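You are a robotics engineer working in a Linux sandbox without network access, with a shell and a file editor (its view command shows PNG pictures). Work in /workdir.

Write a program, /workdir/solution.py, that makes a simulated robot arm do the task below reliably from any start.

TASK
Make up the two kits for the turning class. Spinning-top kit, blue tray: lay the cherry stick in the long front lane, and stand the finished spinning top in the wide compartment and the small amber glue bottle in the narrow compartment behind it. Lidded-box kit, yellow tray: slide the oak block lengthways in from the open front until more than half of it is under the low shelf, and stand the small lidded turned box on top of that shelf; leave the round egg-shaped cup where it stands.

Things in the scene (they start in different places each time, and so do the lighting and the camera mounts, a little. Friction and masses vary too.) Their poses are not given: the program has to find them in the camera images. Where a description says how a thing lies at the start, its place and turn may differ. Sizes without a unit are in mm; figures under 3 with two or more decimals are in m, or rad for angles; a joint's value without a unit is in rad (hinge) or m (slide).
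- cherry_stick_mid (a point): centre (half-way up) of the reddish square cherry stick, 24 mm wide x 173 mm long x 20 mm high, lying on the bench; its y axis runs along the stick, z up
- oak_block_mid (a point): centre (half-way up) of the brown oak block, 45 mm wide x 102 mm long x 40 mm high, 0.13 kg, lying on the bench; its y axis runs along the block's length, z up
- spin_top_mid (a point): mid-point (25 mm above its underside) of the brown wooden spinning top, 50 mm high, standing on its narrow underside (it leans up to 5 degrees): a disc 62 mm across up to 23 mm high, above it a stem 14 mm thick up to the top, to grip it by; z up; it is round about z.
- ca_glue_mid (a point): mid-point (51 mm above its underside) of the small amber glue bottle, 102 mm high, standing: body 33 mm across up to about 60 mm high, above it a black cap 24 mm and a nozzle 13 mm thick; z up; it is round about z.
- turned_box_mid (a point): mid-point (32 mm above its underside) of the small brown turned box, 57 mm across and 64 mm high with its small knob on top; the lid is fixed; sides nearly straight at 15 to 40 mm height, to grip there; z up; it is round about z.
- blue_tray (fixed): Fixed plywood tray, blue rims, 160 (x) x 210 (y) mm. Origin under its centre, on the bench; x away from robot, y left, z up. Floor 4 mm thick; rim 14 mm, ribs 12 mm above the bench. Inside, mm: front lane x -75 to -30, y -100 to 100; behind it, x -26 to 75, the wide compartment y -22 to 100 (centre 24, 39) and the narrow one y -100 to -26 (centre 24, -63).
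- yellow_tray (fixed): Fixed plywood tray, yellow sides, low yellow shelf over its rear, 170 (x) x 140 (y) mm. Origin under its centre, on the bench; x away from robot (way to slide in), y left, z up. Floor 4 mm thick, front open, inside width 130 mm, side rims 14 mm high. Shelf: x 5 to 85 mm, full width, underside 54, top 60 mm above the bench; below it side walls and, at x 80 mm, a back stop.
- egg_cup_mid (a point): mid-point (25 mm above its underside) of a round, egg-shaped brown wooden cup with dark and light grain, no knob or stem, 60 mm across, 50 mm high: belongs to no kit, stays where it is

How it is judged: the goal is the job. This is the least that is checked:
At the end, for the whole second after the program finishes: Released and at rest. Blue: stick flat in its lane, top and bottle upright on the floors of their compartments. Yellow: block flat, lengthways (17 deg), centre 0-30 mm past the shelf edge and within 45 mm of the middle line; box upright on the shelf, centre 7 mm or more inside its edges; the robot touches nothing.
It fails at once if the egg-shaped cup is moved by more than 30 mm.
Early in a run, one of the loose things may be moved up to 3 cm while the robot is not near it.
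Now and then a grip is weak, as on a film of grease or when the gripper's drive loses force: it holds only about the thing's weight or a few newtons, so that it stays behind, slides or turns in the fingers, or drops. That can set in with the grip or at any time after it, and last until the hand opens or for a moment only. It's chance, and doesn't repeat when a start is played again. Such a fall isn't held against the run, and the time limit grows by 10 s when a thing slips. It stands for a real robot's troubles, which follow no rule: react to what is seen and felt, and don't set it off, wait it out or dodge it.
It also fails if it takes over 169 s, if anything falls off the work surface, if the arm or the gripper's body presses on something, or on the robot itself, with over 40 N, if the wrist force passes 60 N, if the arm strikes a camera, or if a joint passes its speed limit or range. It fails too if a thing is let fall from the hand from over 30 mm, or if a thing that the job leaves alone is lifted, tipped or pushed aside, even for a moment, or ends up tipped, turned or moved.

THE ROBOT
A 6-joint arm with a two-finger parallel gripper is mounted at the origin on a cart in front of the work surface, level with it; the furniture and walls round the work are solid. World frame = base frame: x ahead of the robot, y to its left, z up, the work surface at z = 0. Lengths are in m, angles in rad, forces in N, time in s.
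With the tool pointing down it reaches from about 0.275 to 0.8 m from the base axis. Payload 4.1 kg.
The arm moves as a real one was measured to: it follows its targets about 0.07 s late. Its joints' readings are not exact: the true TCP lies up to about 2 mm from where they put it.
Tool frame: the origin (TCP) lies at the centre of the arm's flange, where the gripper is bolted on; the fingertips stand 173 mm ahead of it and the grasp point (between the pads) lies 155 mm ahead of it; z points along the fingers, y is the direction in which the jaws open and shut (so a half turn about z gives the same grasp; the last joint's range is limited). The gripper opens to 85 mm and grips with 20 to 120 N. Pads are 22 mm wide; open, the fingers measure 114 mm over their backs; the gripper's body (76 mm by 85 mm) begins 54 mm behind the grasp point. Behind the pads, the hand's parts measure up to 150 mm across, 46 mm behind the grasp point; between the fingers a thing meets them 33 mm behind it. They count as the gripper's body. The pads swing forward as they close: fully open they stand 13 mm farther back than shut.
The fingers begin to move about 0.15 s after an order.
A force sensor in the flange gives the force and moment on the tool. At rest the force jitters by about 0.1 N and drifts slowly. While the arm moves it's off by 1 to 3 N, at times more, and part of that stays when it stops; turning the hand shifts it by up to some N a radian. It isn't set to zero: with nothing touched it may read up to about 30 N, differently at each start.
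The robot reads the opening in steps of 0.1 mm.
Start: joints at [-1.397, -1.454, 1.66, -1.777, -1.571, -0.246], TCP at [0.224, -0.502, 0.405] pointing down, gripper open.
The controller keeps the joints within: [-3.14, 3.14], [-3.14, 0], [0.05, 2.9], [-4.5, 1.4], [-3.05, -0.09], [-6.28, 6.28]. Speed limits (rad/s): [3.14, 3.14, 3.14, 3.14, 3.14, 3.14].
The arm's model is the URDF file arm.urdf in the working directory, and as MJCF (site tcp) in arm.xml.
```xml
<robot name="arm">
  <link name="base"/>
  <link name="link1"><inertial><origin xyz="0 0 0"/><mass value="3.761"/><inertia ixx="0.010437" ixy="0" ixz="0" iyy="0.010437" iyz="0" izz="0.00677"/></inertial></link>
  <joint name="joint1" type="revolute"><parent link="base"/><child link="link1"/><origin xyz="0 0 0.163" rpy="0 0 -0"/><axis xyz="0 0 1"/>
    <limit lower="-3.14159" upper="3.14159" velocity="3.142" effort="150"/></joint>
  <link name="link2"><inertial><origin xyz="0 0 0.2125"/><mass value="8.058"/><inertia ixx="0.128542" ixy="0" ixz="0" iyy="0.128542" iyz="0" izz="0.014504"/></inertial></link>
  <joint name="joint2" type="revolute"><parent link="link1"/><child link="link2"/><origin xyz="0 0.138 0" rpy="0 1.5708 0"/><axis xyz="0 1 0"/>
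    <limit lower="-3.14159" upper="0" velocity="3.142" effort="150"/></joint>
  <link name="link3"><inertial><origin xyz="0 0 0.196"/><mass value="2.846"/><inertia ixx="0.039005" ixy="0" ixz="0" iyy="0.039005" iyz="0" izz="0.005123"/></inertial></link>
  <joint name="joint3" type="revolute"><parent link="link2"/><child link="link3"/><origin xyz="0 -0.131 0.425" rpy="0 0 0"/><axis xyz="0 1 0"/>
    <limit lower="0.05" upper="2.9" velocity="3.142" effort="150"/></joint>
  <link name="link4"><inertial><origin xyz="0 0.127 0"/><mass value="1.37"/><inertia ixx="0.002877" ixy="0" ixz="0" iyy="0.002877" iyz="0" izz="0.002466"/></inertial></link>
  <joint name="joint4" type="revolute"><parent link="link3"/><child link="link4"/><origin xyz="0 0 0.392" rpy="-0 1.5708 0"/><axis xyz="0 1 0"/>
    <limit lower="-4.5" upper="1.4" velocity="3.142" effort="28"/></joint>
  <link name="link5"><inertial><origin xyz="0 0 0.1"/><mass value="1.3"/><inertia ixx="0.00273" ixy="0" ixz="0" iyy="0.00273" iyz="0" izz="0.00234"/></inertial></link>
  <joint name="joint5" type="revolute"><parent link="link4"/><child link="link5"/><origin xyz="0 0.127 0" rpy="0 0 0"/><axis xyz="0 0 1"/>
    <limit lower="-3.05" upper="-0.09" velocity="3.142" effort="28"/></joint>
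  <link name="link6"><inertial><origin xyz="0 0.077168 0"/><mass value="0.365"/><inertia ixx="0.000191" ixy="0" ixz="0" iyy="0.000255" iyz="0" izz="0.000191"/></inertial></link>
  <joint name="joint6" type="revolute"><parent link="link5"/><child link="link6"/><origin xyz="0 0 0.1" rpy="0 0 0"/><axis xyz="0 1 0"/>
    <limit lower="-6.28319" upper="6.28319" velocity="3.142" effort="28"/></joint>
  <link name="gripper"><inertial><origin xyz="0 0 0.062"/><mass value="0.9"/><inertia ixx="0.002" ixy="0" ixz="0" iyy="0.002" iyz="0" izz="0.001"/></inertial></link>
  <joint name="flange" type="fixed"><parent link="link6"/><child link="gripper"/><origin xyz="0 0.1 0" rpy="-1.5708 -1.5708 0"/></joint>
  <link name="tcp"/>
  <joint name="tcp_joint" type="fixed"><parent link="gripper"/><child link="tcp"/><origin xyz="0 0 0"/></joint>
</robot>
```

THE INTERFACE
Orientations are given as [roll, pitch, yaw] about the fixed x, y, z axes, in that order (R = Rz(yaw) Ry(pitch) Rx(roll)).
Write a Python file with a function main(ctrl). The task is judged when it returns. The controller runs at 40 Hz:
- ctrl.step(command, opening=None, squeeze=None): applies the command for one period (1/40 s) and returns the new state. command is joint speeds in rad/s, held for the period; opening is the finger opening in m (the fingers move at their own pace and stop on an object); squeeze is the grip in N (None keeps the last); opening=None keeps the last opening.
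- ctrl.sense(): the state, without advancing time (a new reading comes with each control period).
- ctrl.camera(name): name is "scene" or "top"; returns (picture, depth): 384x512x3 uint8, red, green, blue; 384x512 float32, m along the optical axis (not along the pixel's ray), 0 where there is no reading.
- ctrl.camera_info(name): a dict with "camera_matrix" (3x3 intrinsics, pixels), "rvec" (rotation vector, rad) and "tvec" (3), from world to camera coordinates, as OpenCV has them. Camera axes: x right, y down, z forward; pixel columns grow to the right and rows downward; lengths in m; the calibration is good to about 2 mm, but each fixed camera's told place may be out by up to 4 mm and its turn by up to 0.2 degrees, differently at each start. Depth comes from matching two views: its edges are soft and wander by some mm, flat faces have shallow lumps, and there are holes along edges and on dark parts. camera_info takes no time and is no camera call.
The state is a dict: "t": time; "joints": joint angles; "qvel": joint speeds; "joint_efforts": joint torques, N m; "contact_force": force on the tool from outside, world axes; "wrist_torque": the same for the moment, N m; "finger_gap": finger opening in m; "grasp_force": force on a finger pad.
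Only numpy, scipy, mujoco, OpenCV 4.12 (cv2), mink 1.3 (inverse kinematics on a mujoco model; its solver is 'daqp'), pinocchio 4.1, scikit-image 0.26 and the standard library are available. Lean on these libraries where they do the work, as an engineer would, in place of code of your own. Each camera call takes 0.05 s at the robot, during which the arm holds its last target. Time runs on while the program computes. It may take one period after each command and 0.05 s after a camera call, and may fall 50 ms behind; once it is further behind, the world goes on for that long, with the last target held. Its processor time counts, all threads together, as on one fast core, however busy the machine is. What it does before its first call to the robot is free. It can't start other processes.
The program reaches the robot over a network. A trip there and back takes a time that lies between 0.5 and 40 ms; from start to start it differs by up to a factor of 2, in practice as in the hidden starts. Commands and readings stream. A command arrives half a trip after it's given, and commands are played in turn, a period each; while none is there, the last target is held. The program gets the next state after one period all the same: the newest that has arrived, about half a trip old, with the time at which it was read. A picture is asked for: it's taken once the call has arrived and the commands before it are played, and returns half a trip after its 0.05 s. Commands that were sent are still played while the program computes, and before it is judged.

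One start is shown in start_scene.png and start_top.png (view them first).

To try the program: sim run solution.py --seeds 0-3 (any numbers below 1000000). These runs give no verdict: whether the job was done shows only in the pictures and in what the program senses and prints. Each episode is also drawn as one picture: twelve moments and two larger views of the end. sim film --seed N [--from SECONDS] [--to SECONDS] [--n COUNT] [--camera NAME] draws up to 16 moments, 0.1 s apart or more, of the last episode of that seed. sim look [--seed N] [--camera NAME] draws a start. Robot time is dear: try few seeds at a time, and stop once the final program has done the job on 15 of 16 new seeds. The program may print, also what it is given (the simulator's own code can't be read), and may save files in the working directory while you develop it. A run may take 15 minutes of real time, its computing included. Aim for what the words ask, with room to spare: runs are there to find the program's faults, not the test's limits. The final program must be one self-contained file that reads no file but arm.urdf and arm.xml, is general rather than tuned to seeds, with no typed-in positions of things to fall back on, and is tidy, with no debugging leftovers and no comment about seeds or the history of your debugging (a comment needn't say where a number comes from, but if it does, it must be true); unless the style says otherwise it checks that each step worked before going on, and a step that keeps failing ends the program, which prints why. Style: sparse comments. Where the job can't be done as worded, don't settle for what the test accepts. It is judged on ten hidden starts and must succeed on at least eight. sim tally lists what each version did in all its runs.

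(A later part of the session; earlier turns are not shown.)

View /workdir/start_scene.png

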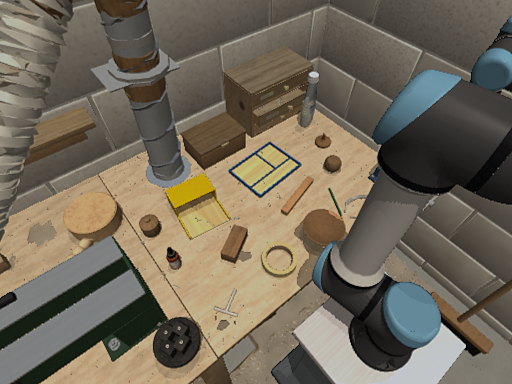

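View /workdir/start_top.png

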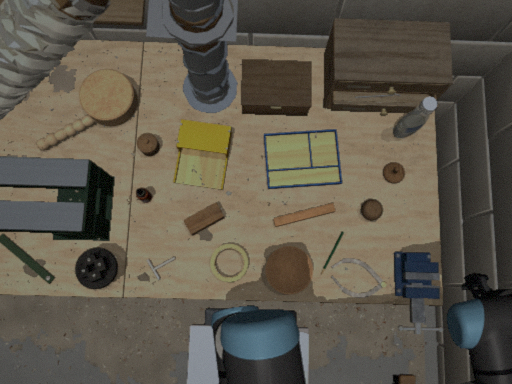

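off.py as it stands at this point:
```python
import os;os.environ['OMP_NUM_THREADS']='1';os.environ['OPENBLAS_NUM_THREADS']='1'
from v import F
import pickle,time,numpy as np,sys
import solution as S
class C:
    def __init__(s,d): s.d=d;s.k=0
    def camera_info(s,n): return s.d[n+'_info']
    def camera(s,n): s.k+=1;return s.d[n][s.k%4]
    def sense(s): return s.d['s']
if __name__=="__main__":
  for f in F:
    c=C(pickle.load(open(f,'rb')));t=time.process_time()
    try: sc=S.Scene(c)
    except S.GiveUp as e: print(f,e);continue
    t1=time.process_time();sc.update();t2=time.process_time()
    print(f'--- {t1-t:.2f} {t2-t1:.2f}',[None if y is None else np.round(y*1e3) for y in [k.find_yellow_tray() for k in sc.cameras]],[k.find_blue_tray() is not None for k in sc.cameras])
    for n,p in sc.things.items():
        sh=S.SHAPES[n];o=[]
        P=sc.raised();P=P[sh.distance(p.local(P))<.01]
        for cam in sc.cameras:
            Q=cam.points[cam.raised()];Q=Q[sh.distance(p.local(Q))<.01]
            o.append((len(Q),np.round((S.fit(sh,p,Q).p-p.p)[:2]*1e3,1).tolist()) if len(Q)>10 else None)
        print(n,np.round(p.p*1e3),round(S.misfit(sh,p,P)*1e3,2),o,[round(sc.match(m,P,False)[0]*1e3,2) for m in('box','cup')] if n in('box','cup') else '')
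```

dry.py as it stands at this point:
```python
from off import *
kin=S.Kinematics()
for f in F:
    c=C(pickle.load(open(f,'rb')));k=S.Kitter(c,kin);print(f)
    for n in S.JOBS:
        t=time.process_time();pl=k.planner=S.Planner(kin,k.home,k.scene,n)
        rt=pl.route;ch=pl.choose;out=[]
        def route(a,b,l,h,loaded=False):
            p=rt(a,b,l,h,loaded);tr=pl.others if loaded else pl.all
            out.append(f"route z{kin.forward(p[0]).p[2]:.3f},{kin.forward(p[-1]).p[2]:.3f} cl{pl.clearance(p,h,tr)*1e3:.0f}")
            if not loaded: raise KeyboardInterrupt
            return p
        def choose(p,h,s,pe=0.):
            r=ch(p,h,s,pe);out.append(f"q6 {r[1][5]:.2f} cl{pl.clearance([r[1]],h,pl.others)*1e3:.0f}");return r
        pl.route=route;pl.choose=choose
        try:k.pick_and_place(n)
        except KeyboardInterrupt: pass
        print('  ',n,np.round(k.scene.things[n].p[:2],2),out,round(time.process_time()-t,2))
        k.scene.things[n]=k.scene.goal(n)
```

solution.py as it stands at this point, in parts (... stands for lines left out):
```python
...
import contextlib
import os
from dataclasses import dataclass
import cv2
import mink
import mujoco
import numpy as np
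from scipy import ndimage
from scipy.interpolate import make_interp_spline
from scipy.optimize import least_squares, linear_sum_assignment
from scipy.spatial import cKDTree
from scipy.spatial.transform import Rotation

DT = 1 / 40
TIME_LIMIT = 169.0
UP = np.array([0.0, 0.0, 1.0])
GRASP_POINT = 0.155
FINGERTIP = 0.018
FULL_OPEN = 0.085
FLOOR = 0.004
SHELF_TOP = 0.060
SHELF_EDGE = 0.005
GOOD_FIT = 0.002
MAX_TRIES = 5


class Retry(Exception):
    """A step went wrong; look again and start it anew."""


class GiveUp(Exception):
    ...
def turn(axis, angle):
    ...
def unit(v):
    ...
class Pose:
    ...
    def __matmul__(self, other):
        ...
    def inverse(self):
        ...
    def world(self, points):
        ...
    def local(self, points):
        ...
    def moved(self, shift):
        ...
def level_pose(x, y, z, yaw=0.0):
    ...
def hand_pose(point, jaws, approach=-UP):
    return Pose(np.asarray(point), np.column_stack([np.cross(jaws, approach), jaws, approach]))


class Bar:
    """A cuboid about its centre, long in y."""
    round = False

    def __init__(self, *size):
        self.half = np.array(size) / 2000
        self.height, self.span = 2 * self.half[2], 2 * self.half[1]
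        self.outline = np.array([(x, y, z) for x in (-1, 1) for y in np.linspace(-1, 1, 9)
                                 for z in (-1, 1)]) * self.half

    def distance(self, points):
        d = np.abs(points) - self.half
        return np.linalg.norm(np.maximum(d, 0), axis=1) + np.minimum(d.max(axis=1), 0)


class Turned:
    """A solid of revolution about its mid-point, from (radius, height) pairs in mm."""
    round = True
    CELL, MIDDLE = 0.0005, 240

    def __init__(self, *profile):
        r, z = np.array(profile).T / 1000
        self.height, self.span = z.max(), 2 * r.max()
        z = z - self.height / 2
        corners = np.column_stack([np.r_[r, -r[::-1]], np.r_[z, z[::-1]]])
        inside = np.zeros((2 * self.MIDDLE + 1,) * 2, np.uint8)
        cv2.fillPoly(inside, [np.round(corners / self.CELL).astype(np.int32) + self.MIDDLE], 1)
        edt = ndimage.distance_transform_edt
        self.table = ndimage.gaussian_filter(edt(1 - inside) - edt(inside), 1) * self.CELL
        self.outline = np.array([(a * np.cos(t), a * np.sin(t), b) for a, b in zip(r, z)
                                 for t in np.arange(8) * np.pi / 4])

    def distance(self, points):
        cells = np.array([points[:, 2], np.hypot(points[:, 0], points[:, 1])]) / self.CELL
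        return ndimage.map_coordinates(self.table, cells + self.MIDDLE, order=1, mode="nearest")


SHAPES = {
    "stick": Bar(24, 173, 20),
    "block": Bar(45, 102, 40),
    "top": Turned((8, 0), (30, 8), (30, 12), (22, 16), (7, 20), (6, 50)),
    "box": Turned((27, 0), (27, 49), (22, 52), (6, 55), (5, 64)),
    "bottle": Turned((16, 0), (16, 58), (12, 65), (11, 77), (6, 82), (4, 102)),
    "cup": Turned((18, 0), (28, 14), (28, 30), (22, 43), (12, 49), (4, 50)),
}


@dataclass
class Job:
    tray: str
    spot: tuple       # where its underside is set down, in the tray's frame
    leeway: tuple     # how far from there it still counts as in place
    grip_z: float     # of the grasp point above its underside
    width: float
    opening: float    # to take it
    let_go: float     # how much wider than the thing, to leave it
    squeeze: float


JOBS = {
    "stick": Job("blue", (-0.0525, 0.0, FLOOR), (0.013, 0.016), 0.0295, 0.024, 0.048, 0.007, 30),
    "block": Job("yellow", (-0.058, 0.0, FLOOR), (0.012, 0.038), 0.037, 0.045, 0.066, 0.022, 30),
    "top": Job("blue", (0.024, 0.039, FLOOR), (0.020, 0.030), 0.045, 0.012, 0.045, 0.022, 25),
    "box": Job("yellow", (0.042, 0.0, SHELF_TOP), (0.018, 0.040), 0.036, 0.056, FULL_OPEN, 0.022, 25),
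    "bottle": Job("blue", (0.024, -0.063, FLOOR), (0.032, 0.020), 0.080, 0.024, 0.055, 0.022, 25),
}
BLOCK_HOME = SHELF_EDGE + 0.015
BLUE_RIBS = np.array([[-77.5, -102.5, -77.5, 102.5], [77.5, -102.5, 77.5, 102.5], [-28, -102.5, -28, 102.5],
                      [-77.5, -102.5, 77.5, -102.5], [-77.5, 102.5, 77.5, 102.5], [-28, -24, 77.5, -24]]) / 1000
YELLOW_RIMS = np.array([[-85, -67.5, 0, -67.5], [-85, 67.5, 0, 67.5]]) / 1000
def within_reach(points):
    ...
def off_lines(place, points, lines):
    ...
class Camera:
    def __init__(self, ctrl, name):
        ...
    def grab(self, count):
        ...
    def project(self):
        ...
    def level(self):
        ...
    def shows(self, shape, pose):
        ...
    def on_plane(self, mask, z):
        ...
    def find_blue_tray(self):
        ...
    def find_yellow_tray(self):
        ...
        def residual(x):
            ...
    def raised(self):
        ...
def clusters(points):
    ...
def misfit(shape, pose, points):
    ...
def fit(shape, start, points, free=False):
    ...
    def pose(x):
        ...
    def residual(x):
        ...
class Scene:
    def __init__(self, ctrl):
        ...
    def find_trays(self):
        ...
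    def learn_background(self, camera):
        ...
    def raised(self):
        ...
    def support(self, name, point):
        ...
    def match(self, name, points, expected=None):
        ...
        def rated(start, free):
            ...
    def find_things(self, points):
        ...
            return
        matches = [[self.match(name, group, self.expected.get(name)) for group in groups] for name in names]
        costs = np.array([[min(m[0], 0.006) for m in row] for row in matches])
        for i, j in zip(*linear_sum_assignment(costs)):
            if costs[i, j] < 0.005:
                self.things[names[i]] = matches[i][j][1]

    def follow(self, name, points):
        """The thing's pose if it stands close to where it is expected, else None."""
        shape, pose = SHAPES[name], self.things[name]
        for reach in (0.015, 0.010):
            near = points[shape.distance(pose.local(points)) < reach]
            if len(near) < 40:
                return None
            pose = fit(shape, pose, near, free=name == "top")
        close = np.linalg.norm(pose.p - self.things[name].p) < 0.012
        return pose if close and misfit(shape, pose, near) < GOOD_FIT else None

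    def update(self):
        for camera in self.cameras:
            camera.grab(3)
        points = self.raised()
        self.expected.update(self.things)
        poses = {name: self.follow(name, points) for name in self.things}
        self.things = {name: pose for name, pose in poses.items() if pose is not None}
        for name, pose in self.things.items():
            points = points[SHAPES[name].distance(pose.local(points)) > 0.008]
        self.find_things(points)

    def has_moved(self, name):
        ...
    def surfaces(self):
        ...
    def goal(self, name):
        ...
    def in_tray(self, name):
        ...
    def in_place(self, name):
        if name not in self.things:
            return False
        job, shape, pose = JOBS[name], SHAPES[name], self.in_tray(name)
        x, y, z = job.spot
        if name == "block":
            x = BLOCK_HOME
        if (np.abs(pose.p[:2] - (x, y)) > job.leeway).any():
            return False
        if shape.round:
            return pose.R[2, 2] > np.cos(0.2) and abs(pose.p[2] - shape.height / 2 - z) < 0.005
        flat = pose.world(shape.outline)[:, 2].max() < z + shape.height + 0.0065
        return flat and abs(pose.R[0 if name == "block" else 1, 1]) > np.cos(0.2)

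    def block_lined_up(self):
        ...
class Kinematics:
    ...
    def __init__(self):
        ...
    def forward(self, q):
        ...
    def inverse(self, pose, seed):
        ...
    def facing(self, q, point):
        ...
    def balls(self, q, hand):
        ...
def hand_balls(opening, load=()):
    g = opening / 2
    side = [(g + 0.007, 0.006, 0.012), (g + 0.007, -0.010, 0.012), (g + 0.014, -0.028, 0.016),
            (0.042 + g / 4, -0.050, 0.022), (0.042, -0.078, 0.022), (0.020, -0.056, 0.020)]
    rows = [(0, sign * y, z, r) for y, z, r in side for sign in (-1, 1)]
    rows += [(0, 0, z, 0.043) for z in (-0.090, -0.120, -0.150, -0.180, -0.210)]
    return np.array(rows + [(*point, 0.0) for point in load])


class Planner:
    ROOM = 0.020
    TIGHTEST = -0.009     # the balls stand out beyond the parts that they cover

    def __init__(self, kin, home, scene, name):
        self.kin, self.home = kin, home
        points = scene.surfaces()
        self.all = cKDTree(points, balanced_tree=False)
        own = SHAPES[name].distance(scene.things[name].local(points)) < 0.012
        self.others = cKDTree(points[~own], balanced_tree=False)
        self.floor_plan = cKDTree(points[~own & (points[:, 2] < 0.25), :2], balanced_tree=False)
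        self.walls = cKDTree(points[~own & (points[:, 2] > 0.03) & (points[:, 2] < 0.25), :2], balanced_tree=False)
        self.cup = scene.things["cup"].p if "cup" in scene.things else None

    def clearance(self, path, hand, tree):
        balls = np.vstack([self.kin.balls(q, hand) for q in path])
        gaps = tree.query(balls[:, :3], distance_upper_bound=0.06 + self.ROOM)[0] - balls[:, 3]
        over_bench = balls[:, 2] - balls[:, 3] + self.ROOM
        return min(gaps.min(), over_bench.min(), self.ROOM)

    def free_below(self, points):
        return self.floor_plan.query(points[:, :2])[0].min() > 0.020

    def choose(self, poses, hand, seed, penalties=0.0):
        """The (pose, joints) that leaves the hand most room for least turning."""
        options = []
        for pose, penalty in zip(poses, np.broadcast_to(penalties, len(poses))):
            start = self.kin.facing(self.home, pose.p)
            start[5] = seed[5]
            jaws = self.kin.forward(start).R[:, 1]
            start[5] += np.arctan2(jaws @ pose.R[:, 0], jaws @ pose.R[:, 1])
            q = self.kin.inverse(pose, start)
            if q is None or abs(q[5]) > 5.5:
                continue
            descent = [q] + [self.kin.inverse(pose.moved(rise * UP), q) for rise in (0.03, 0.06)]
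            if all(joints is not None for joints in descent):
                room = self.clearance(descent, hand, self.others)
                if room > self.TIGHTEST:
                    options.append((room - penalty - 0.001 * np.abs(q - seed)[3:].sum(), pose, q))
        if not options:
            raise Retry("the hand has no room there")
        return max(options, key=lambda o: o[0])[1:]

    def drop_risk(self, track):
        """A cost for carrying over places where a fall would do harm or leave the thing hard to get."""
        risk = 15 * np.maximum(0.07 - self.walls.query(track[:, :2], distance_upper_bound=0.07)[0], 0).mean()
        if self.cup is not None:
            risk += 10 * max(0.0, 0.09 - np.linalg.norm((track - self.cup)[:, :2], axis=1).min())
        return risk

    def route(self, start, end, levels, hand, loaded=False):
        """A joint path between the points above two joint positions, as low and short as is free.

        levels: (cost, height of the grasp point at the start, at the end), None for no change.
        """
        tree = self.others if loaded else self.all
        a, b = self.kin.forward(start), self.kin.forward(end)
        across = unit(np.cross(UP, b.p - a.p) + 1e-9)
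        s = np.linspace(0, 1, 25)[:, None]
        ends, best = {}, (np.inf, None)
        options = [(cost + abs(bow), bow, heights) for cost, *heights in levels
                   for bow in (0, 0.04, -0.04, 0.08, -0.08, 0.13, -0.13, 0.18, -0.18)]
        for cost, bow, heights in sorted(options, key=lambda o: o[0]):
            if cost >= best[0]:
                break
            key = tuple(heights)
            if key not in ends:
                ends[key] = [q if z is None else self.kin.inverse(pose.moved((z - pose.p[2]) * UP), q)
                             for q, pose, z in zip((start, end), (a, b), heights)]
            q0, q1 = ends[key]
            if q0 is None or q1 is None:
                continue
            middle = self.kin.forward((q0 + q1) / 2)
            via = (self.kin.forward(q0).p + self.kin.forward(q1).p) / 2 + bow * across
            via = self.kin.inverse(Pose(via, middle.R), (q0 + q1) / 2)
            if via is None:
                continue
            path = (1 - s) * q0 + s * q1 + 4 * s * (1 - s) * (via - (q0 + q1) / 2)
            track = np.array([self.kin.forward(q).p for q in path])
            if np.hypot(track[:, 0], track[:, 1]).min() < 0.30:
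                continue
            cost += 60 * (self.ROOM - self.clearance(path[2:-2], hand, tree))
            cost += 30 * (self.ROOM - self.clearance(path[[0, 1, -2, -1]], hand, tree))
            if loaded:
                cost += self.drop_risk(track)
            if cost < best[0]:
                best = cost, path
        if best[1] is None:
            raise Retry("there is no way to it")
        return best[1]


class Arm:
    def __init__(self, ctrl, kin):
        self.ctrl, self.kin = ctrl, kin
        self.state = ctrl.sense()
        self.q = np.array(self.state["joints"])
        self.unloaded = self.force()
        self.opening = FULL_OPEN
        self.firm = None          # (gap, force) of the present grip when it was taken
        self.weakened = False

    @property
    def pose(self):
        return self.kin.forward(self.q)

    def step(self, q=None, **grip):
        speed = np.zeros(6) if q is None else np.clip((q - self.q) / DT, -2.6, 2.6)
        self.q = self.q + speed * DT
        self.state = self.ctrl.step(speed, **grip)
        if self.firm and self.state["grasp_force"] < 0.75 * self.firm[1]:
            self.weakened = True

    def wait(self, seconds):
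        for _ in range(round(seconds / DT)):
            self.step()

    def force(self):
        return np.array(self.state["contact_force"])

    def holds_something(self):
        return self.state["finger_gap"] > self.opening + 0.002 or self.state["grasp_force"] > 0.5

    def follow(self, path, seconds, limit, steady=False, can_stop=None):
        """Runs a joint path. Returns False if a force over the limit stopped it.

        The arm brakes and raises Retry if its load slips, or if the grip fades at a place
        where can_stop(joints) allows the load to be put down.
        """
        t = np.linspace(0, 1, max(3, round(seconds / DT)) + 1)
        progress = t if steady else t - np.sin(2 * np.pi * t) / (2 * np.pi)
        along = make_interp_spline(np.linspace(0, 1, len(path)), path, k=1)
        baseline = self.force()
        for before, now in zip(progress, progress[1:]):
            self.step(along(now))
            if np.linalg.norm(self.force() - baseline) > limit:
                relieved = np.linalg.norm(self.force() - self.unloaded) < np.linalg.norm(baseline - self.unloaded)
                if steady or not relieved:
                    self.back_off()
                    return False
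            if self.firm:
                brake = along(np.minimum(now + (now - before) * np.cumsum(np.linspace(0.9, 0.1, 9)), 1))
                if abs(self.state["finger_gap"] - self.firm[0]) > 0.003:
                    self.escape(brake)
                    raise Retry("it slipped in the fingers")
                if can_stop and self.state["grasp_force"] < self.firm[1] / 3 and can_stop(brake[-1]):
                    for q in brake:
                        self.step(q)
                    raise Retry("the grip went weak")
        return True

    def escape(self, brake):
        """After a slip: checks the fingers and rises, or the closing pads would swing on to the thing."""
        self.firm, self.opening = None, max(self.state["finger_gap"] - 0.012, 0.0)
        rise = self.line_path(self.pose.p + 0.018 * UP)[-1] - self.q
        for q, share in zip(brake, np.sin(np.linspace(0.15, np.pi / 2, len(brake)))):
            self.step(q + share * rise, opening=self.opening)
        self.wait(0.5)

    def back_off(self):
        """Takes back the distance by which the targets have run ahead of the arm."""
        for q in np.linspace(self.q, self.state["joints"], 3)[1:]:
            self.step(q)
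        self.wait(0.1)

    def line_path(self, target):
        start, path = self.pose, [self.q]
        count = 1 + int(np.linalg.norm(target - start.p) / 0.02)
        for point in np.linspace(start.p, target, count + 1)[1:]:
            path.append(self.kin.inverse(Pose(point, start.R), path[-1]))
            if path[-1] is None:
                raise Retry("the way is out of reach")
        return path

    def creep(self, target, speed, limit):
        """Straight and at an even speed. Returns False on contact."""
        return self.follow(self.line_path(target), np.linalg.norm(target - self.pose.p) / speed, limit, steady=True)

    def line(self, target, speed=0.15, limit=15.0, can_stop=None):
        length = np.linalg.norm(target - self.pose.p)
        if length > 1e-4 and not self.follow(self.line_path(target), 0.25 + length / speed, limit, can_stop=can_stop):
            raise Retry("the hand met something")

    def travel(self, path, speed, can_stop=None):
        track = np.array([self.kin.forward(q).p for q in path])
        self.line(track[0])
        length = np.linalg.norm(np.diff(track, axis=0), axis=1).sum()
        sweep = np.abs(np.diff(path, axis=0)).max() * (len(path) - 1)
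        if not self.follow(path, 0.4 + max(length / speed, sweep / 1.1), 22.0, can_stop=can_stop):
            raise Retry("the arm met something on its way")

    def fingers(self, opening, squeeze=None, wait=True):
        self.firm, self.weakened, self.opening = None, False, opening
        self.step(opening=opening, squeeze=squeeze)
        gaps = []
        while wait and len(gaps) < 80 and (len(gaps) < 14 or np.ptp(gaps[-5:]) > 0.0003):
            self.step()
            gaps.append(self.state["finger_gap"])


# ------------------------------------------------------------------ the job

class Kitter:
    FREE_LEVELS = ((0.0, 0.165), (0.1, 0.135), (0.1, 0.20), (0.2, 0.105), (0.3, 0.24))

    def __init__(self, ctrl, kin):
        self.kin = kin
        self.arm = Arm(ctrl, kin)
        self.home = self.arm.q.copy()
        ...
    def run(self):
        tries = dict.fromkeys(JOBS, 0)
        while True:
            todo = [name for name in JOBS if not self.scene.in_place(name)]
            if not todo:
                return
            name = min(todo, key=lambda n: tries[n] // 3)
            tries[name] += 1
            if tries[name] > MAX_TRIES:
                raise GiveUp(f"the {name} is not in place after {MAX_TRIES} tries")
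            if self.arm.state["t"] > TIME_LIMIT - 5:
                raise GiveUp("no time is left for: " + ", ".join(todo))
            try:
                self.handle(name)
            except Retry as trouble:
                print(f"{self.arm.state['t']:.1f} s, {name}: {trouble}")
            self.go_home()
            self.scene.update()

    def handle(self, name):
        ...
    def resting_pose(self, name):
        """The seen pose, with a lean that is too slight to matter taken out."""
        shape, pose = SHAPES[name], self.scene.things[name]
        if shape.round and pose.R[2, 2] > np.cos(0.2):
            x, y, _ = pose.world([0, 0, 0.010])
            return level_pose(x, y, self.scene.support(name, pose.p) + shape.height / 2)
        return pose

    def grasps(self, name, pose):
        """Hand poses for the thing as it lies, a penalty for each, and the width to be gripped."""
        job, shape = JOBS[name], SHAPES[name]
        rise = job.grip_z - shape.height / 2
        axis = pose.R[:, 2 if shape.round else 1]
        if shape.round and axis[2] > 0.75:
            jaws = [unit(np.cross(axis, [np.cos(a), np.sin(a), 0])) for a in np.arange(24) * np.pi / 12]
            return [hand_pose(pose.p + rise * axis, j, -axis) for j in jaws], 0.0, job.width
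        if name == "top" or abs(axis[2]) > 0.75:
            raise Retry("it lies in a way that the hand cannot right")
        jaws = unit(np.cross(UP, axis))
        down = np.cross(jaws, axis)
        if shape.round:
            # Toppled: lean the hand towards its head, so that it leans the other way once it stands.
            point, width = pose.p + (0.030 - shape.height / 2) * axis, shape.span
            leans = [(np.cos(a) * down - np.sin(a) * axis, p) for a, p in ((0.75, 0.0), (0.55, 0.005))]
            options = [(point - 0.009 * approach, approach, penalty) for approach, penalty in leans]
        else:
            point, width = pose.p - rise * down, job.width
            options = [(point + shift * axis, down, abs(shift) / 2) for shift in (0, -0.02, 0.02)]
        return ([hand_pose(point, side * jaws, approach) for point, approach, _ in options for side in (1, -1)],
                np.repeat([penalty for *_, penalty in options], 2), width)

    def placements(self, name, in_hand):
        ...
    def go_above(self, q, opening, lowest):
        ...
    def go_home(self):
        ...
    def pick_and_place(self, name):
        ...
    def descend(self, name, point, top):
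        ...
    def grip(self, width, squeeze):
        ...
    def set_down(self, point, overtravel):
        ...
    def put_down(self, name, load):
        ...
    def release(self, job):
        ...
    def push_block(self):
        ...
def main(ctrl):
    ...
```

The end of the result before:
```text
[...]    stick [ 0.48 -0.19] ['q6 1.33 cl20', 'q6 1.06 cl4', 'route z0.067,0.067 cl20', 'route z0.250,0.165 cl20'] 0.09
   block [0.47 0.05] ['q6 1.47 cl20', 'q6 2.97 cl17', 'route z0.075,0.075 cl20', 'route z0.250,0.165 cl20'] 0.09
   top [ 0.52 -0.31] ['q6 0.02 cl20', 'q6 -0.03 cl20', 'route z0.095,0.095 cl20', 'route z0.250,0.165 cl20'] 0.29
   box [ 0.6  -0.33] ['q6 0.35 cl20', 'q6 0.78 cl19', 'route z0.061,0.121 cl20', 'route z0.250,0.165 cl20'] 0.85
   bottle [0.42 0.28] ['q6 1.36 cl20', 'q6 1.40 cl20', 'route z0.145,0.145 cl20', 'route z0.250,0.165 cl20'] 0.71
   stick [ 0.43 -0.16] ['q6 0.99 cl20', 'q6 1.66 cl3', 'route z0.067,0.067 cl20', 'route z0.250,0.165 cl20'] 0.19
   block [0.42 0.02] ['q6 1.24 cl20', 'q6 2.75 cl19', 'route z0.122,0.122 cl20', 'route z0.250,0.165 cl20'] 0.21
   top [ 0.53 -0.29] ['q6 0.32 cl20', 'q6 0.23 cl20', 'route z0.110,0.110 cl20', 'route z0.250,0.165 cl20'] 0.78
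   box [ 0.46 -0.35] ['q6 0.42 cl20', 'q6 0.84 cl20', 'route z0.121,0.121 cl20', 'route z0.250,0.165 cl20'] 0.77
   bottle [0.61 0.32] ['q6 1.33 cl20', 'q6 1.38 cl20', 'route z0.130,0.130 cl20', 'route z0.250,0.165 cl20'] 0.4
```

```bash
cd /workdir; sed -i 's/FREE_LEVELS = ((0.0, 0.165), (0.1, 0.135)/FREE_LEVELS = ((0.0, 0.165), (0.05, 0.147), (0.1, 0.125)/' solution.py; cat > dry2.py <<'E'
from off import *
kin=S.Kinematics()
c=C(pickle.load(open(F[0],'rb')));k=S.Kitter(c,kin);sc=k.scene
P=sc.surfaces()
for n,p in sc.things.items(): P=P[S.SHAPES[n].distance(p.local(P))>.015]
sc.surfaces=lambda:P
for xy in [(.63,.38),(.66,.36),(.67,.3),(.61,.41),(.42,.35),(.47,.355),(.55,.365),(.37,.33),(.62,-.42),(.64,-.39),(.67,-.3),(.39,-.42),(.37,-.33),(.36,.2)]:
    for n in ('top','box','bottle'):
        sc.things={n:S.level_pose(*xy,S.SHAPES[n].height/2)}
        pl=k.planner=S.Planner(kin,k.home,sc,n)
        rt=pl.route;ch=pl.choose;out=[]
        def route(a,b,l,h,loaded=False):
            p=rt(a,b,l,h,loaded);tr=pl.others if loaded else pl.all
            out.append(f"route z{kin.forward(p[0]).p[2]:.3f},{kin.forward(p[-1]).p[2]:.3f} cl{pl.clearance(p,h,tr)*1e3:.0f}")
            if not loaded: raise KeyboardInterrupt
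            return p
        def choose(p,h,s,pe=0.):
            r=ch(p,h,s,pe);out.append(f"cl{pl.clearance([r[1]],h,pl.others)*1e3:.0f}");return r
        pl.route=route;pl.choose=choose
        try:k.pick_and_place(n)
        except KeyboardInterrupt: pass
        except S.Retry as e: out.append(e)
        print(xy,n,out)
E
python3 dry2.py
```

```text
(0.63, 0.38) top ['cl20', 'cl20', 'route z0.083,0.083 cl20', 'route z0.250,0.125 cl20']
(0.63, 0.38) box ['cl20', 'cl16', 'route z0.061,0.121 cl16', 'route z0.250,0.125 cl20']
(0.63, 0.38) bottle ['cl20', 'cl20', 'route z0.118,0.118 cl20', 'route z0.250,0.147 cl7']
(0.66, 0.36) top ['cl20', 'cl20', 'route z0.110,0.110 cl20', 'route z0.250,0.147 cl20']
(0.66, 0.36) box ['cl20', 'cl15', 'route z0.074,0.121 cl16', 'route z0.250,0.147 cl20']
(0.66, 0.36) bottle ['cl20', 'cl20', 'route z0.118,0.118 cl20', 'route z0.250,0.147 cl20']
(0.67, 0.3) top ['cl20', 'cl20', 'route z0.083,0.083 cl20', 'route z0.250,0.165 cl20']
(0.67, 0.3) box ['cl20', 'cl19', 'route z0.061,0.121 cl16', 'route z0.250,0.165 cl20']
(0.67, 0.3) bottle ['cl20', 'cl20', 'route z0.118,0.118 cl20', 'route z0.250,0.165 cl20']
(0.61, 0.41) top ['cl20', 'cl20', 'route z0.083,0.083 cl20', 'route z0.250,0.105 cl17']
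(0.61, 0.41) box ['cl20', 'cl20', 'route z0.101,0.121 cl16', 'route z0.250,0.125 cl5']
(0.61, 0.41) bottle ['cl19', 'cl20', 'route z0.105,0.109 cl17', 'route z0.250,0.147 cl-8']
(0.42, 0.35) top ['cl-1', 'cl20', 'route z0.155,0.155 cl12', 'route z0.250,0.165 cl18']
(0.42, 0.35) box ['cl-1', 'cl19', 'route z0.176,0.176 cl16', 'route z0.250,0.200 cl20']
(0.42, 0.35) bottle ['cl0', 'cl20', 'route z0.190,0.190 cl20', 'route z0.250,0.165 cl18']
(0.47, 0.355) top ['cl-2', 'cl20', 'route z0.185,0.185 cl19', 'route z0.250,0.200 cl20']
(0.47, 0.355) box ['cl-3', 'cl19', 'route z0.176,0.176 cl14', 'route z0.250,0.200 cl17']
(0.47, 0.355) bottle ['cl-1', 'cl20', 'route z0.190,0.190 cl20', 'route z0.250,0.200 cl20']
(0.55, 0.365) top ['cl-6', 'cl20', 'route z0.155,0.155 cl10', 'route z0.250,0.165 cl20']
(0.55, 0.365) box ['cl-5', 'cl20', 'route z0.176,0.176 cl14', 'route z0.250,0.165 cl20']
(0.55, 0.365) bottle ['cl-6', 'cl20', 'route z0.165,0.165 cl20', 'route z0.250,0.165 cl20']
(0.37, 0.33) top ['cl20', 'cl20', 'route z0.083,0.083 cl20', 'route z0.250,0.165 cl20']
(0.37, 0.33) box ['cl20', 'cl19', 'route z0.061,0.121 cl16', 'route z0.250,0.165 cl20']
(0.37, 0.33) bottle ['cl20', 'cl20', 'route z0.118,0.118 cl20', 'route z0.250,0.165 cl20']
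(0.62, -0.42) top ['cl20', 'cl20', 'route z0.083,0.083 cl20', 'route z0.250,0.165 cl20']
(0.62, -0.42) box ['cl20', 'cl15', 'route z0.061,0.121 cl16', 'route z0.250,0.165 cl20']
(0.62, -0.42) bottle ['cl20', 'cl20', 'route z0.118,0.118 cl20', 'route z0.250,0.165 cl20']
(0.64, -0.39) top ['cl6', 'cl20', 'route z0.155,0.155 cl20', 'route z0.250,0.165 cl20']
(0.64, -0.39) box ['cl5', 'cl16', 'route z0.101,0.121 cl16', 'route z0.250,0.165 cl20']
(0.64, -0.39) bottle ['cl11', 'cl20', 'route z0.145,0.145 cl20', 'route z0.250,0.165 cl20']
(0.67, -0.3) top ['cl20', 'cl20', 'route z0.083,0.083 cl20', 'route z0.250,0.165 cl20']
(0.67, -0.3) box ['cl20', 'cl15', 'route z0.061,0.121 cl16', 'route z0.250,0.165 cl20']
(0.67, -0.3) bottle ['cl20', 'cl20', 'route z0.118,0.118 cl20', 'route z0.250,0.165 cl20']
(0.39, -0.42) top ['cl20', 'cl20', 'route z0.110,0.110 cl20', 'route z0.250,0.165 cl20']
(0.39, -0.42) box ['cl20', 'cl17', 'route z0.061,0.121 cl16', 'route z0.250,0.165 cl20']
(0.39, -0.42) bottle ['cl20', 'cl20', 'route z0.118,0.118 cl20', 'route z0.250,0.165 cl20']
(0.37, -0.33) top ['cl20', 'cl20', 'route z0.083,0.083 cl20', 'route z0.250,0.165 cl20']
(0.37, -0.33) box ['cl20', 'cl16', 'route z0.061,0.121 cl16', 'route z0.250,0.165 cl20']
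(0.37, -0.33) bottle ['cl20', 'cl20', 'route z0.118,0.118 cl20', 'route z0.250,0.165 cl20']
(0.36, 0.2) top ['cl20', 'cl20', 'route z0.083,0.083 cl20', 'route z0.250,0.165 cl20']
(0.36, 0.2) box ['cl20', 'cl19', 'route z0.061,0.121 cl16', 'route z0.250,0.165 cl20']
(0.36, 0.2) bottle ['cl20', 'cl20', 'route z0.118,0.118 cl20', 'route z0.250,0.165 cl20']
```

```bash
cd /workdir; python3 - <<'E'
s=open('solution.py').read()
def rep(a,b):
    global s
    assert s.count(a)==1,(s.count(a),a)
    s=s.replace(a,b)
def between(a,b,new):
    global s
    i=s.index(a);j=s.index(b,i);s=s[:i]+new+s[j:]
rep("TIME_LIMIT = 169.0\n","")
between('            if self.arm.state["t"] > TIME_LIMIT',"            try:\n                self.handle","")
rep("GOOD_FIT = 0.002\n","CLOSE_FIT, FAIR_FIT = 0.002, 0.0032\nUPRIGHT = np.cos(0.25)\n")
rep("pose.R[2, 2] > np.cos(0.2) and abs","pose.R[2, 2] > UPRIGHT and abs")
rep("if shape.round and pose.R[2, 2] > np.cos(0.2):","if shape.round and pose.R[2, 2] > UPRIGHT:")
rep("(0.020, 0.030), 0.045","(0.016, 0.026), 0.045");rep("(0.032, 0.020)","(0.030, 0.018)")
rep("def follow(self, name, points):","def follow(self, name, points, tolerance=FAIR_FIT):")
rep("misfit(shape, pose, near) < GOOD_FIT","misfit(shape, pose, near) < tolerance")
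rep("def update(self):","def update(self, handled):")
rep('''        poses = {name: self.follow(name, points) for name in self.things}
''','''        doubtful = {handled} - {"block"}      # most of the block is out of sight once it is in place
        poses = {name: self.follow(name, points, CLOSE_FIT if name in doubtful else FAIR_FIT) for name in self.things}
''')
rep("self.scene.update()","self.scene.update(name)")
rep('''            return [hand_pose(pose.p + rise * axis, j, -axis) for j in jaws], 0.0, job.width
''','''            leans = np.array([0.0, 0.15, -0.15])
            return ([hand_pose(pose.p + rise * axis, j, turn(j, lean) @ -axis) for lean in leans for j in jaws],
                    np.repeat(np.abs(leans) / 20, len(jaws)), job.width)
''')
rep('''            start = self.kin.facing(self.home, pose.p)
''','''            if any(score > self.ROOM - penalty for score, _, _ in options):
                continue
            start = self.kin.facing(self.home, pose.p)
''')
open('solution.py','w').write(s)
E
python3 dry2.py | sed -n '13,21p;28,30p'; rm data/r_*; python3 mkdev.py f1.py; sim run dev.py --seeds 20-23
```

```text
(0.42, 0.35) top ['cl12', 'cl20', 'route z0.083,0.083 cl13', 'route z0.250,0.165 cl20']
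(0.42, 0.35) box ['cl12', 'cl20', 'route z0.061,0.121 cl14', 'route z0.250,0.165 cl20']
(0.42, 0.35) bottle ['cl13', 'cl20', 'route z0.145,0.145 cl20', 'route z0.250,0.165 cl20']
(0.47, 0.355) top ['cl13', 'cl20', 'route z0.185,0.185 cl19', 'route z0.250,0.165 cl19']
(0.47, 0.355) box ['cl10', 'cl20', 'route z0.061,0.121 cl15', 'route z0.250,0.165 cl20']
(0.47, 0.355) bottle ['cl12', 'cl20', 'route z0.145,0.145 cl20', 'route z0.250,0.165 cl20']
(0.55, 0.365) top ['cl8', 'cl20', 'route z0.083,0.083 cl9', 'route z0.250,0.165 cl20']
(0.55, 0.365) box ['cl8', 'cl20', 'route z0.061,0.121 cl10', 'route z0.250,0.165 cl20']
(0.55, 0.365) bottle ['cl9', 'cl20', 'route z0.165,0.165 cl20', 'route z0.250,0.165 cl20']
(0.64, -0.39) top ['cl19', 'cl20', 'route z0.083,0.083 cl18', 'route z0.250,0.165 cl20']
(0.64, -0.39) box ['cl17', 'cl20', 'route z0.074,0.121 cl20', 'route z0.250,0.165 cl20']
(0.64, -0.39) bottle ['cl20', 'cl20', 'route z0.118,0.118 cl20', 'route z0.250,0.165 cl20']
seed 20: ran (147.9 s, 4.75 s of it while the program computed)
  peaks (forces smoothed over 0.04 s; joint_speed as a share of its limit): {'wrist_N': 33.43, 'joint_speed': 0.5}
  printed:
    1.2 stick[435, 118, 10] block[438, -126, 20] top[593, -321, 24] box[633, 337, 32] bottle[396, 219, 51] cup[431, -366, 25]
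       grip gap 23.0 F 31 INJECT stick 7.6
    8.7 s, stick: it slipped in the fingers
    12.3 stick[469, 52, 10] block[437, -126, 20] top[592, -321, 24] box[633, 337, 32] bottle[378, 211, 51] cup[432, -366, 25]
       grip gap 23.0 F 31    down dz 0.3 gap 23.0 F 31
    25.4 stick+[-4, 3, 10] t0 y-1 block[437, -125, 20] top[592, -322, 24] box[632, 336, 32] bottle[378, 211, 51] cup[433, -366, 25]
       grip gap 44.5 F 30 INJECT block 31.8
    32.8 s, block: it slipped in the fingers
    36.0 stick+[-4, 2, 10] t0 y-1 block-[-54, -16, 16] t90 y2 top[592, -322, 24] box[632, 337, 32] bottle[378, 210, 51] cup[432, -366, 25]
       grip gap 44.5 F 30    down dz -2.3 gap 44.5 F 31
    55.9 stick+[-3, 0, 10] t0 y-1 block+[75, -3, 20] t0 y-0 top[592, -322, 24] box[632, 337, 32] bottle[378, 211, 51] cup[432, -366, 25]
       grip gap 10.8 F 24 INJECT top 61.9
    63.0 s, top: it slipped in the fingers
    65.9 stick+[-3, 0, 10] t0 y-1 block+[75, -2, 20] t0 y0 top+[-6, -10, 25] t0 box[632, 337, 32] bottle[378, 211, 51] cup[432, -366, 25]
       grip gap 55.5 F 27 INJECT box 74.0
    75.3 s, box: the grip went weak
    79.2 stick+[-3, -2, 10] t0 y-1 block+[75, -3, 20] t0 y-1 top+[-7, -9, 25] t2 box[477, 187, 28] t86 bottle[378, 211, 51] cup[431, -367, 25]
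       grip gap 55.1 F 26 87.8 s, box: the grip went weak
    91.7 stick+[-3, 0, 10] t0 y-1 block+[75, -3, 20] t0 y1 top+[-5, -7, 24] t6 box[484, 186, 28] t86 bottle[378, 211, 51] cup[432, -366, 25]
       grip gap 55.4 F 25 100.0 s, box: the grip went weak
    103.8 stick+[-3, 0, 10] t0 y-0 block+[75, -3, 20] t0 y-1 top+[-5, -7, 24] t6 box[482, 185, 28] t86 bottle[378, 211, 51] cup[432, -366, 25]
       grip gap 23.1 F 22 INJECT bottle 112.3
    113.4 s, bottle: it slipped in the fingers
    116.5 stick+[-3, 0, 10] t0 y-1 block+[74, -2, 20] t0 y0 top+[-6, -7, 24] t5 box[483, 185, 28] t86 bottle[468, -14, 51] cup[431, -366, 25]
       grip gap 22.9 F 23    down dz 1.3 gap 22.8 F 22
    130.3 stick+[-3, 1, 10] t0 y-1 block+[75, -3, 20] t0 y-0 top+[-6, -7, 24] t5 box[483, 185, 28] t86 bottle+[-4, -1, 51] t0 cup[431, -367, 25]
       grip gap 55.4 F 25    down dz 4.8 gap 55.4 F 27
    146.5 stick+[-4, 1, 10] t0 y-1 block+[75, -3, 20] t0 y-2 top+[-7, -6, 24] t7 box+[-4, -1, 32] t0 bottle+[-4, -1, 51] t0 cup[431, -366, 25]
    Both kits are made up.
    data/r_902610127116.pkl
seed 21: ran (162.67 s, 5.46 s of it while the program computed)
  peaks (forces smoothed over 0.04 s; joint_speed as a share of its limit): {'wrist_N': 9.52, 'joint_speed': 0.55}
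  printed:
    1.2 stick[492, 85, 10] block[418, -103, 20] top[460, -394, 24] box[491, 298, 32] bottle[605, -388, 51] cup[628, 370, 25]
       grip gap 23.0 F 31 INJECT stick 6.8
    7.9 s, stick: it slipped in the fingers
    11.7 stick-[-61, -37, 7] t99 y-6 block-[-92, 40, 16] t0 y-82 top[460, -395, 25] box[512, 296, 32] bottle[605, -389, 51] cup[628, 370, 25]
       grip gap 19.1 F 31    down dz 1.5 gap 19.1 F 31
    24.9 stick+[1, 1, 12] t12 y0 block[418, -104, 20] top[461, -395, 25] box[512, 296, 32] bottle[605, -389, 51] cup[628, 370, 25]
       grip gap 44.4 F 31 INJECT block 30.8
    31.9 s, block: it slipped in the fingers
    34.5 stick+[1, -1, 12] t12 y0 block-[-48, 20, 16] t88 y-37 top[460, -394, 25] box[512, 296, 32] bottle[606, -388, 51] cup[628, 370, 25]
       grip gap 44.6 F 30    down dz 1.1 gap 44.2 F 39
    52.2 stick+[1, 1, 12] t12 y0 block+[77, -3, 20] t0 y0 top[461, -394, 24] box[512, 296, 32] bottle[605, -388, 51] cup[628, 370, 25]
       grip gap 10.9 F 24 57.1 s, top: the grip went weak
    59.6 stick+[1, 2, 12] t12 y0 block+[76, -3, 20] t0 y0 top[457, -394, 25] box[512, 296, 32] bottle[605, -388, 51] cup[628, 370, 25]
       grip gap 11.0 F 24 INJECT top 67.6
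    68.7 s, top: it slipped in the fingers
    72.0 stick+[2, 0, 12] t12 y-0 block+[77, -3, 20] t0 y-1 top-[-33, -47, 30] t16 box[512, 296, 32] bottle[605, -388, 51] cup[628, 370, 25]
       grip gap 11.4 F 24    down dz -1.1 gap 11.4 F 24
    84.4 stick+[1, 3, 12] t12 y0 block+[77, -3, 20] t0 y1 top+[0, 2, 25] t4 box[512, 296, 32] bottle[606, -388, 51] cup[628, 370, 25]
       grip gap 55.5 F 26 INJECT box 92.8
    94.1 s, box: the grip went weak
    97.5 stick+[1, 4, 12] t12 y-0 block+[77, -4, 20] t0 y-0 top+[-1, 1, 24] t2 box[425, 29, 32] bottle[605, -388, 51] cup[628, 370, 25]
       grip gap 55.1 F 25    down dz 0.5 gap 55.1 F 27
    111.5 stick+[1, 2, 12] t12 y0 block+[77, -4, 20] t0 y0 top+[0, 1, 25] t3 box+[0, -3, 32] t0 bottle[605, -388, 51] cup[628, 370, 25]
       grip gap 24.2 F 22 INJECT bottle 119.8
    122.5 s, bottle: it slipped in the fingers
    125.5 stick+[1, 3, 12] t12 y-0 block+[76, -4, 20] t0 y-1 top+[0, 1, 25] t3 box+[1, -2, 32] t0 bottle-[-26, 21, 19] t89 cup[629, 369, 25]
    130.3 s, bottle: the fingers landed on something
    134.4 stick+[1, 3, 12] t12 y0 block+[77, -3, 20] t0 y1 top+[0, 1, 25] t4 box+[-1, -3, 32] t0 bottle-[-26, 20, 19] t89 cup[628, 370, 25]
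    139.3 s, bottle: the fingers landed on something
    143.4 stick+[1, 2, 12] t12 y0 block+[76, -4, 20] t0 y-1 top+[-1, 0, 25] t2 box+[0, -3, 32] t0 bottle-[-26, 20, 19] t89 cup[628, 370, 25]
    148.1 s, bottle: the fingers landed on something
    152.2 stick+[1, 2, 12] t12 y0 block+[77, -4, 20] t0 y2 top+[-1, 1, 25] t2 box+[0, -2, 32] t0 bottle-[-27, 19, 19] t89 cup[629, 370, 25]
    157.1 s, bottle: the fingers landed on something
    161.3 stick+[1, 1, 12] t12 y0 block+[77, -3, 20] t0 y-1 top+[-1, 1, 25] t2 box+[-1, -3, 32] t0 bottle-[-27, 20, 19] t89 cup[628, 370, 25]
    Stopped: the bottle is not in place after 5 tries.
    data/r_940906415925.pkl
seed 22: ran (163.51 s, 4.67 s of it while the program computed)
  peaks (forces smoothed over 0.04 s; joint_speed as a share of its limit): {'wrist_N': 14.79, 'joint_speed': 0.56}
  printed:
    1.3 stick[429, -162, 10] block[446, 90, 20] top[611, -336, 23] box[446, -336, 32] bottle[438, 286, 51] cup[574, 325, 25]
       grip gap 23.0 F 30 8.5 s, stick: the grip went weak
    12.1 stick[424, -161, 10] block[446, 91, 20] top[612, -335, 23] box[447, -336, 32] bottle[438, 286, 51] cup[574, 325, 25]
       grip gap 23.0 F 31 17.0 s, stick: the grip went weak
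    20.6 stick[420, -160, 10] block[446, 90, 20] top[611, -335, 24] box[446, -335, 32] bottle[438, 286, 51] cup[574, 324, 25]
       grip gap 23.1 F 29 INJECT stick 26.4
    27.4 s, stick: it slipped in the fingers
    30.3 stick-[-73, 8, 6] t0 y1 block[446, 91, 20] top[612, -335, 24] box[447, -336, 32] bottle[438, 286, 51] cup[574, 325, 25]
       grip gap 44.4 F 31 INJECT block 36.8
    37.9 s, block: it slipped in the fingers
    41.0 stick-[-72, 8, 6] t0 y1 block-[-19, 9, 20] t0 y2 top[611, -336, 24] box[447, -335, 32] bottle[438, 286, 51] cup[574, 324, 25]
       grip gap 44.4 F 32    down dz 0.2 gap 44.4 F 32
    59.7 stick-[-72, 7, 6] t0 y0 block+[71, -2, 20] t0 y1 top[609, -335, 24] box[446, -336, 32] bottle[438, 286, 51] cup[574, 325, 25]
       grip gap 11.1 F 25 INJECT top 65.2
    66.2 s, top: it slipped in the fingers
    69.1 stick-[-73, 7, 6] t0 y1 block+[72, -2, 20] t0 y1 top-[-15, -92, 26] t11 box[446, -336, 32] bottle[438, 286, 51] cup[574, 324, 25]
       grip gap 11.4 F 24    down dz -0.4 gap 11.4 F 24
    81.0 stick-[-73, 6, 6] t0 y1 block+[70, -1, 20] t0 y2 top+[-5, 6, 25] t7 box[446, -336, 32] bottle[438, 285, 51] cup[573, 325, 25]
       grip gap 55.1 F 26 INJECT box 88.1
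    89.2 s, box: it slipped in the fingers
    92.0 stick-[-72, 6, 6] t0 y1 block+[72, -2, 20] t0 y1 top+[-5, 5, 24] t8 box[566, -117, 41] t54 bottle[438, 286, 51] cup[574, 325, 25]
       grip gap 54.6 F 27    down dz 15.9 gap 54.6 F 27
    106.9 stick-[-72, 6, 6] t0 y0 block+[71, -1, 20] t0 y2 top+[-6, 3, 25] t4 box-[17, 46, 27] t87 bottle[438, 286, 51] cup[574, 324, 25]
       grip gap 55.4 F 26    down dz 5.8 gap 55.4 F 27
    122.7 stick-[-72, 6, 6] t0 y1 block+[72, -1, 20] t0 y1 top+[-5, 6, 25] t7 box+[-9, 2, 32] t0 bottle[438, 286, 51] cup[574, 325, 25]
       grip gap 23.8 F 22 INJECT bottle 130.6
    131.2 s, bottle: the grip went weak
    134.7 stick-[-72, 7, 6] t0 y1 block+[72, -1, 20] t0 y1 top+[-5, 5, 24] t8 box+[-9, 2, 32] t0 bottle[473, 85, 47] cup[574, 325, 25]
       grip gap 23.0 F 23    down dz 1.6 gap 22.6 F 22
    150.6 stick-[-72, 7, 6] t0 y1 block+[72, -1, 20] t0 y1 top+[-6, 5, 25] t7 box+[-9, 1, 32] t0 bottle+[-4, 1, 51] t0 cup[574, 325, 25]
       grip gap 23.0 F 31    down dz 0.3 gap 23.0 F 31
    162.1 stick+[-5, -1, 10] t0 y-0 block+[72, -2, 20] t0 y2 top+[-5, 4, 25] t6 box+[-9, 2, 32] t0 bottle+[-4, 0, 51] t0 cup[574, 325, 25]
    Both kits are made up.
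    data/r_965472463664.pkl
seed 23: ran (172.39 s, 5.72 s of it while the program computed)
  peaks (forces smoothed over 0.04 s; joint_speed as a share of its limit): {'wrist_N': 53.06, 'joint_speed': 0.55}
  printed:
    1.3 stick[472, -133, 10] block[410, 97, 20] top[593, -279, 24] box[418, 226, 32] bottle[397, -350, 51] cup[593, 354, 25]
       grip gap 23.0 F 31 INJECT stick 7.1
    8.2 s, stick: it slipped in the fingers
    11.8 stick[503, -9, 11] t97 block[396, 89, 20] top[594, -280, 24] box[418, 226, 32] bottle[398, -349, 51] cup[593, 354, 25]
       grip gap 19.1 F 31    down dz 1.3 gap 19.1 F 31
    25.2 stick+[-4, 1, 12] t94 y-0 block[396, 90, 20] top[594, -278, 23] box[418, 227, 32] bottle[397, -350, 51] cup[593, 354, 25]
       grip gap 44.6 F 29 INJECT block 31.9
    33.0 s, block: it slipped in the fingers
    35.9 stick+[-4, 1, 12] t94 y0 block[463, -14, 20] top[594, -279, 24] box[418, 226, 32] bottle[397, -350, 51] cup[593, 355, 25]
       grip gap 44.4 F 31    down dz 0.4 gap 44.4 F 31
    54.8 stick+[-4, -1, 12] t94 y-0 block+[73, -4, 20] t0 y0 top[594, -279, 24] box[418, 227, 32] bottle[397, -350, 51] cup[593, 354, 25]
       grip gap 10.9 F 24 60.1 s, top: the grip went weak
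    63.0 stick+[-4, 0, 12] t94 y0 block+[73, -3, 20] t0 y-1 top[590, -282, 24] box[418, 226, 32] bottle[398, -349, 51] cup[593, 355, 25]
       grip gap 10.9 F 24 INJECT top 70.1
    71.2 s, top: it slipped in the fingers
    74.3 stick+[-4, 0, 12] t94 y0 block+[73, -4, 20] t0 y-2 top[436, -54, 25] box[418, 227, 32] bottle[397, -350, 51] cup[592, 354, 25]
       grip gap 10.9 F 24    down dz 0.2 gap 10.9 F 24
    88.6 stick+[-4, 1, 12] t94 y0 block+[73, -4, 20] t0 y-2 top+[-1, -3, 24] t6 box[418, 226, 32] bottle[397, -350, 51] cup[593, 354, 25]
       grip gap 55.5 F 25 INJECT box 97.8
    98.9 s, box: it slipped in the fingers
    101.4 stick+[-4, -1, 12] t94 y-0 block+[73, -4, 20] t0 y-1 top+[-1, -2, 24] t6 box[430, -30, 28] t84 bottle[397, -350, 51] cup[593, 354, 25]
       grip gap 55.0 F 25    down dz 3.3 gap 54.9 F 26
    117.5 stick+[-4, -3, 12] t94 y0 block+[73, -5, 20] t0 y-0 top+[-1, -3, 24] t7 box+[-5, -1, 32] t0 bottle[397, -350, 51] cup[593, 354, 25]
       grip gap 24.6 F 21 INJECT bottle 124.5
    127.1 s, bottle: it slipped in the fingers
    130.0 stick+[-4, -2, 12] t94 y0 block+[73, -4, 20] t0 y-3 top+[0, -3, 23] t8 box+[-6, 0, 32] t0 bottle-[-24, 24, 19] t87 cup[593, 354, 25]
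    135.0 s, bottle: the fingers landed on something
    139.2 stick+[-5, 1, 12] t94 y0 block+[73, -4, 20] t0 y-0 top+[-1, -4, 24] t6 box+[-5, -1, 32] t0 bottle-[-24, 21, 19] t87 cup[592, 354, 25]
    144.2 s, bottle: the fingers landed on something
    148.5 stick+[-6, 3, 12] t94 y1 block+[74, -4, 20] t0 y0 top+[-1, -3, 24] t7 box+[-5, -1, 32] t0 bottle-[-24, 21, 19] t87 cup[593, 354, 25]
       grip gap 31.2 F 24 158.1 s, bottle: it slipped in the fingers
    162.3 stick+[-8, 2, 12] t94 y3 block+[73, -3, 20] t0 y1 top+[-2, -3, 24] t7 box+[-5, -1, 32] t0 bottle-[-37, 21, 19] t87 cup[592, 354, 25]
    166.9 s, bottle: the fingers landed on something
    171.0 stick+[-8, 1, 12] t94 y3 block+[73, -4, 20] t0 y-1 top+[-1, -3, 24] t7 box+[-5, 0, 32] t0 bottle-[-37, 20, 19] t87 cup[593, 355, 25]
    Stopped: the bottle is not in place after 5 tries.
    data/r_977181674465.pkl
seed 20 drawn, picture: /workdir/pics/film_37_20.png
seed 21 drawn, picture: /workdir/pics/film_37_21.png
seed 22 drawn, picture: /workdir/pics/film_37_22.png
seed 23 drawn, picture: /workdir/pics/film_37_23.png
4 run
```

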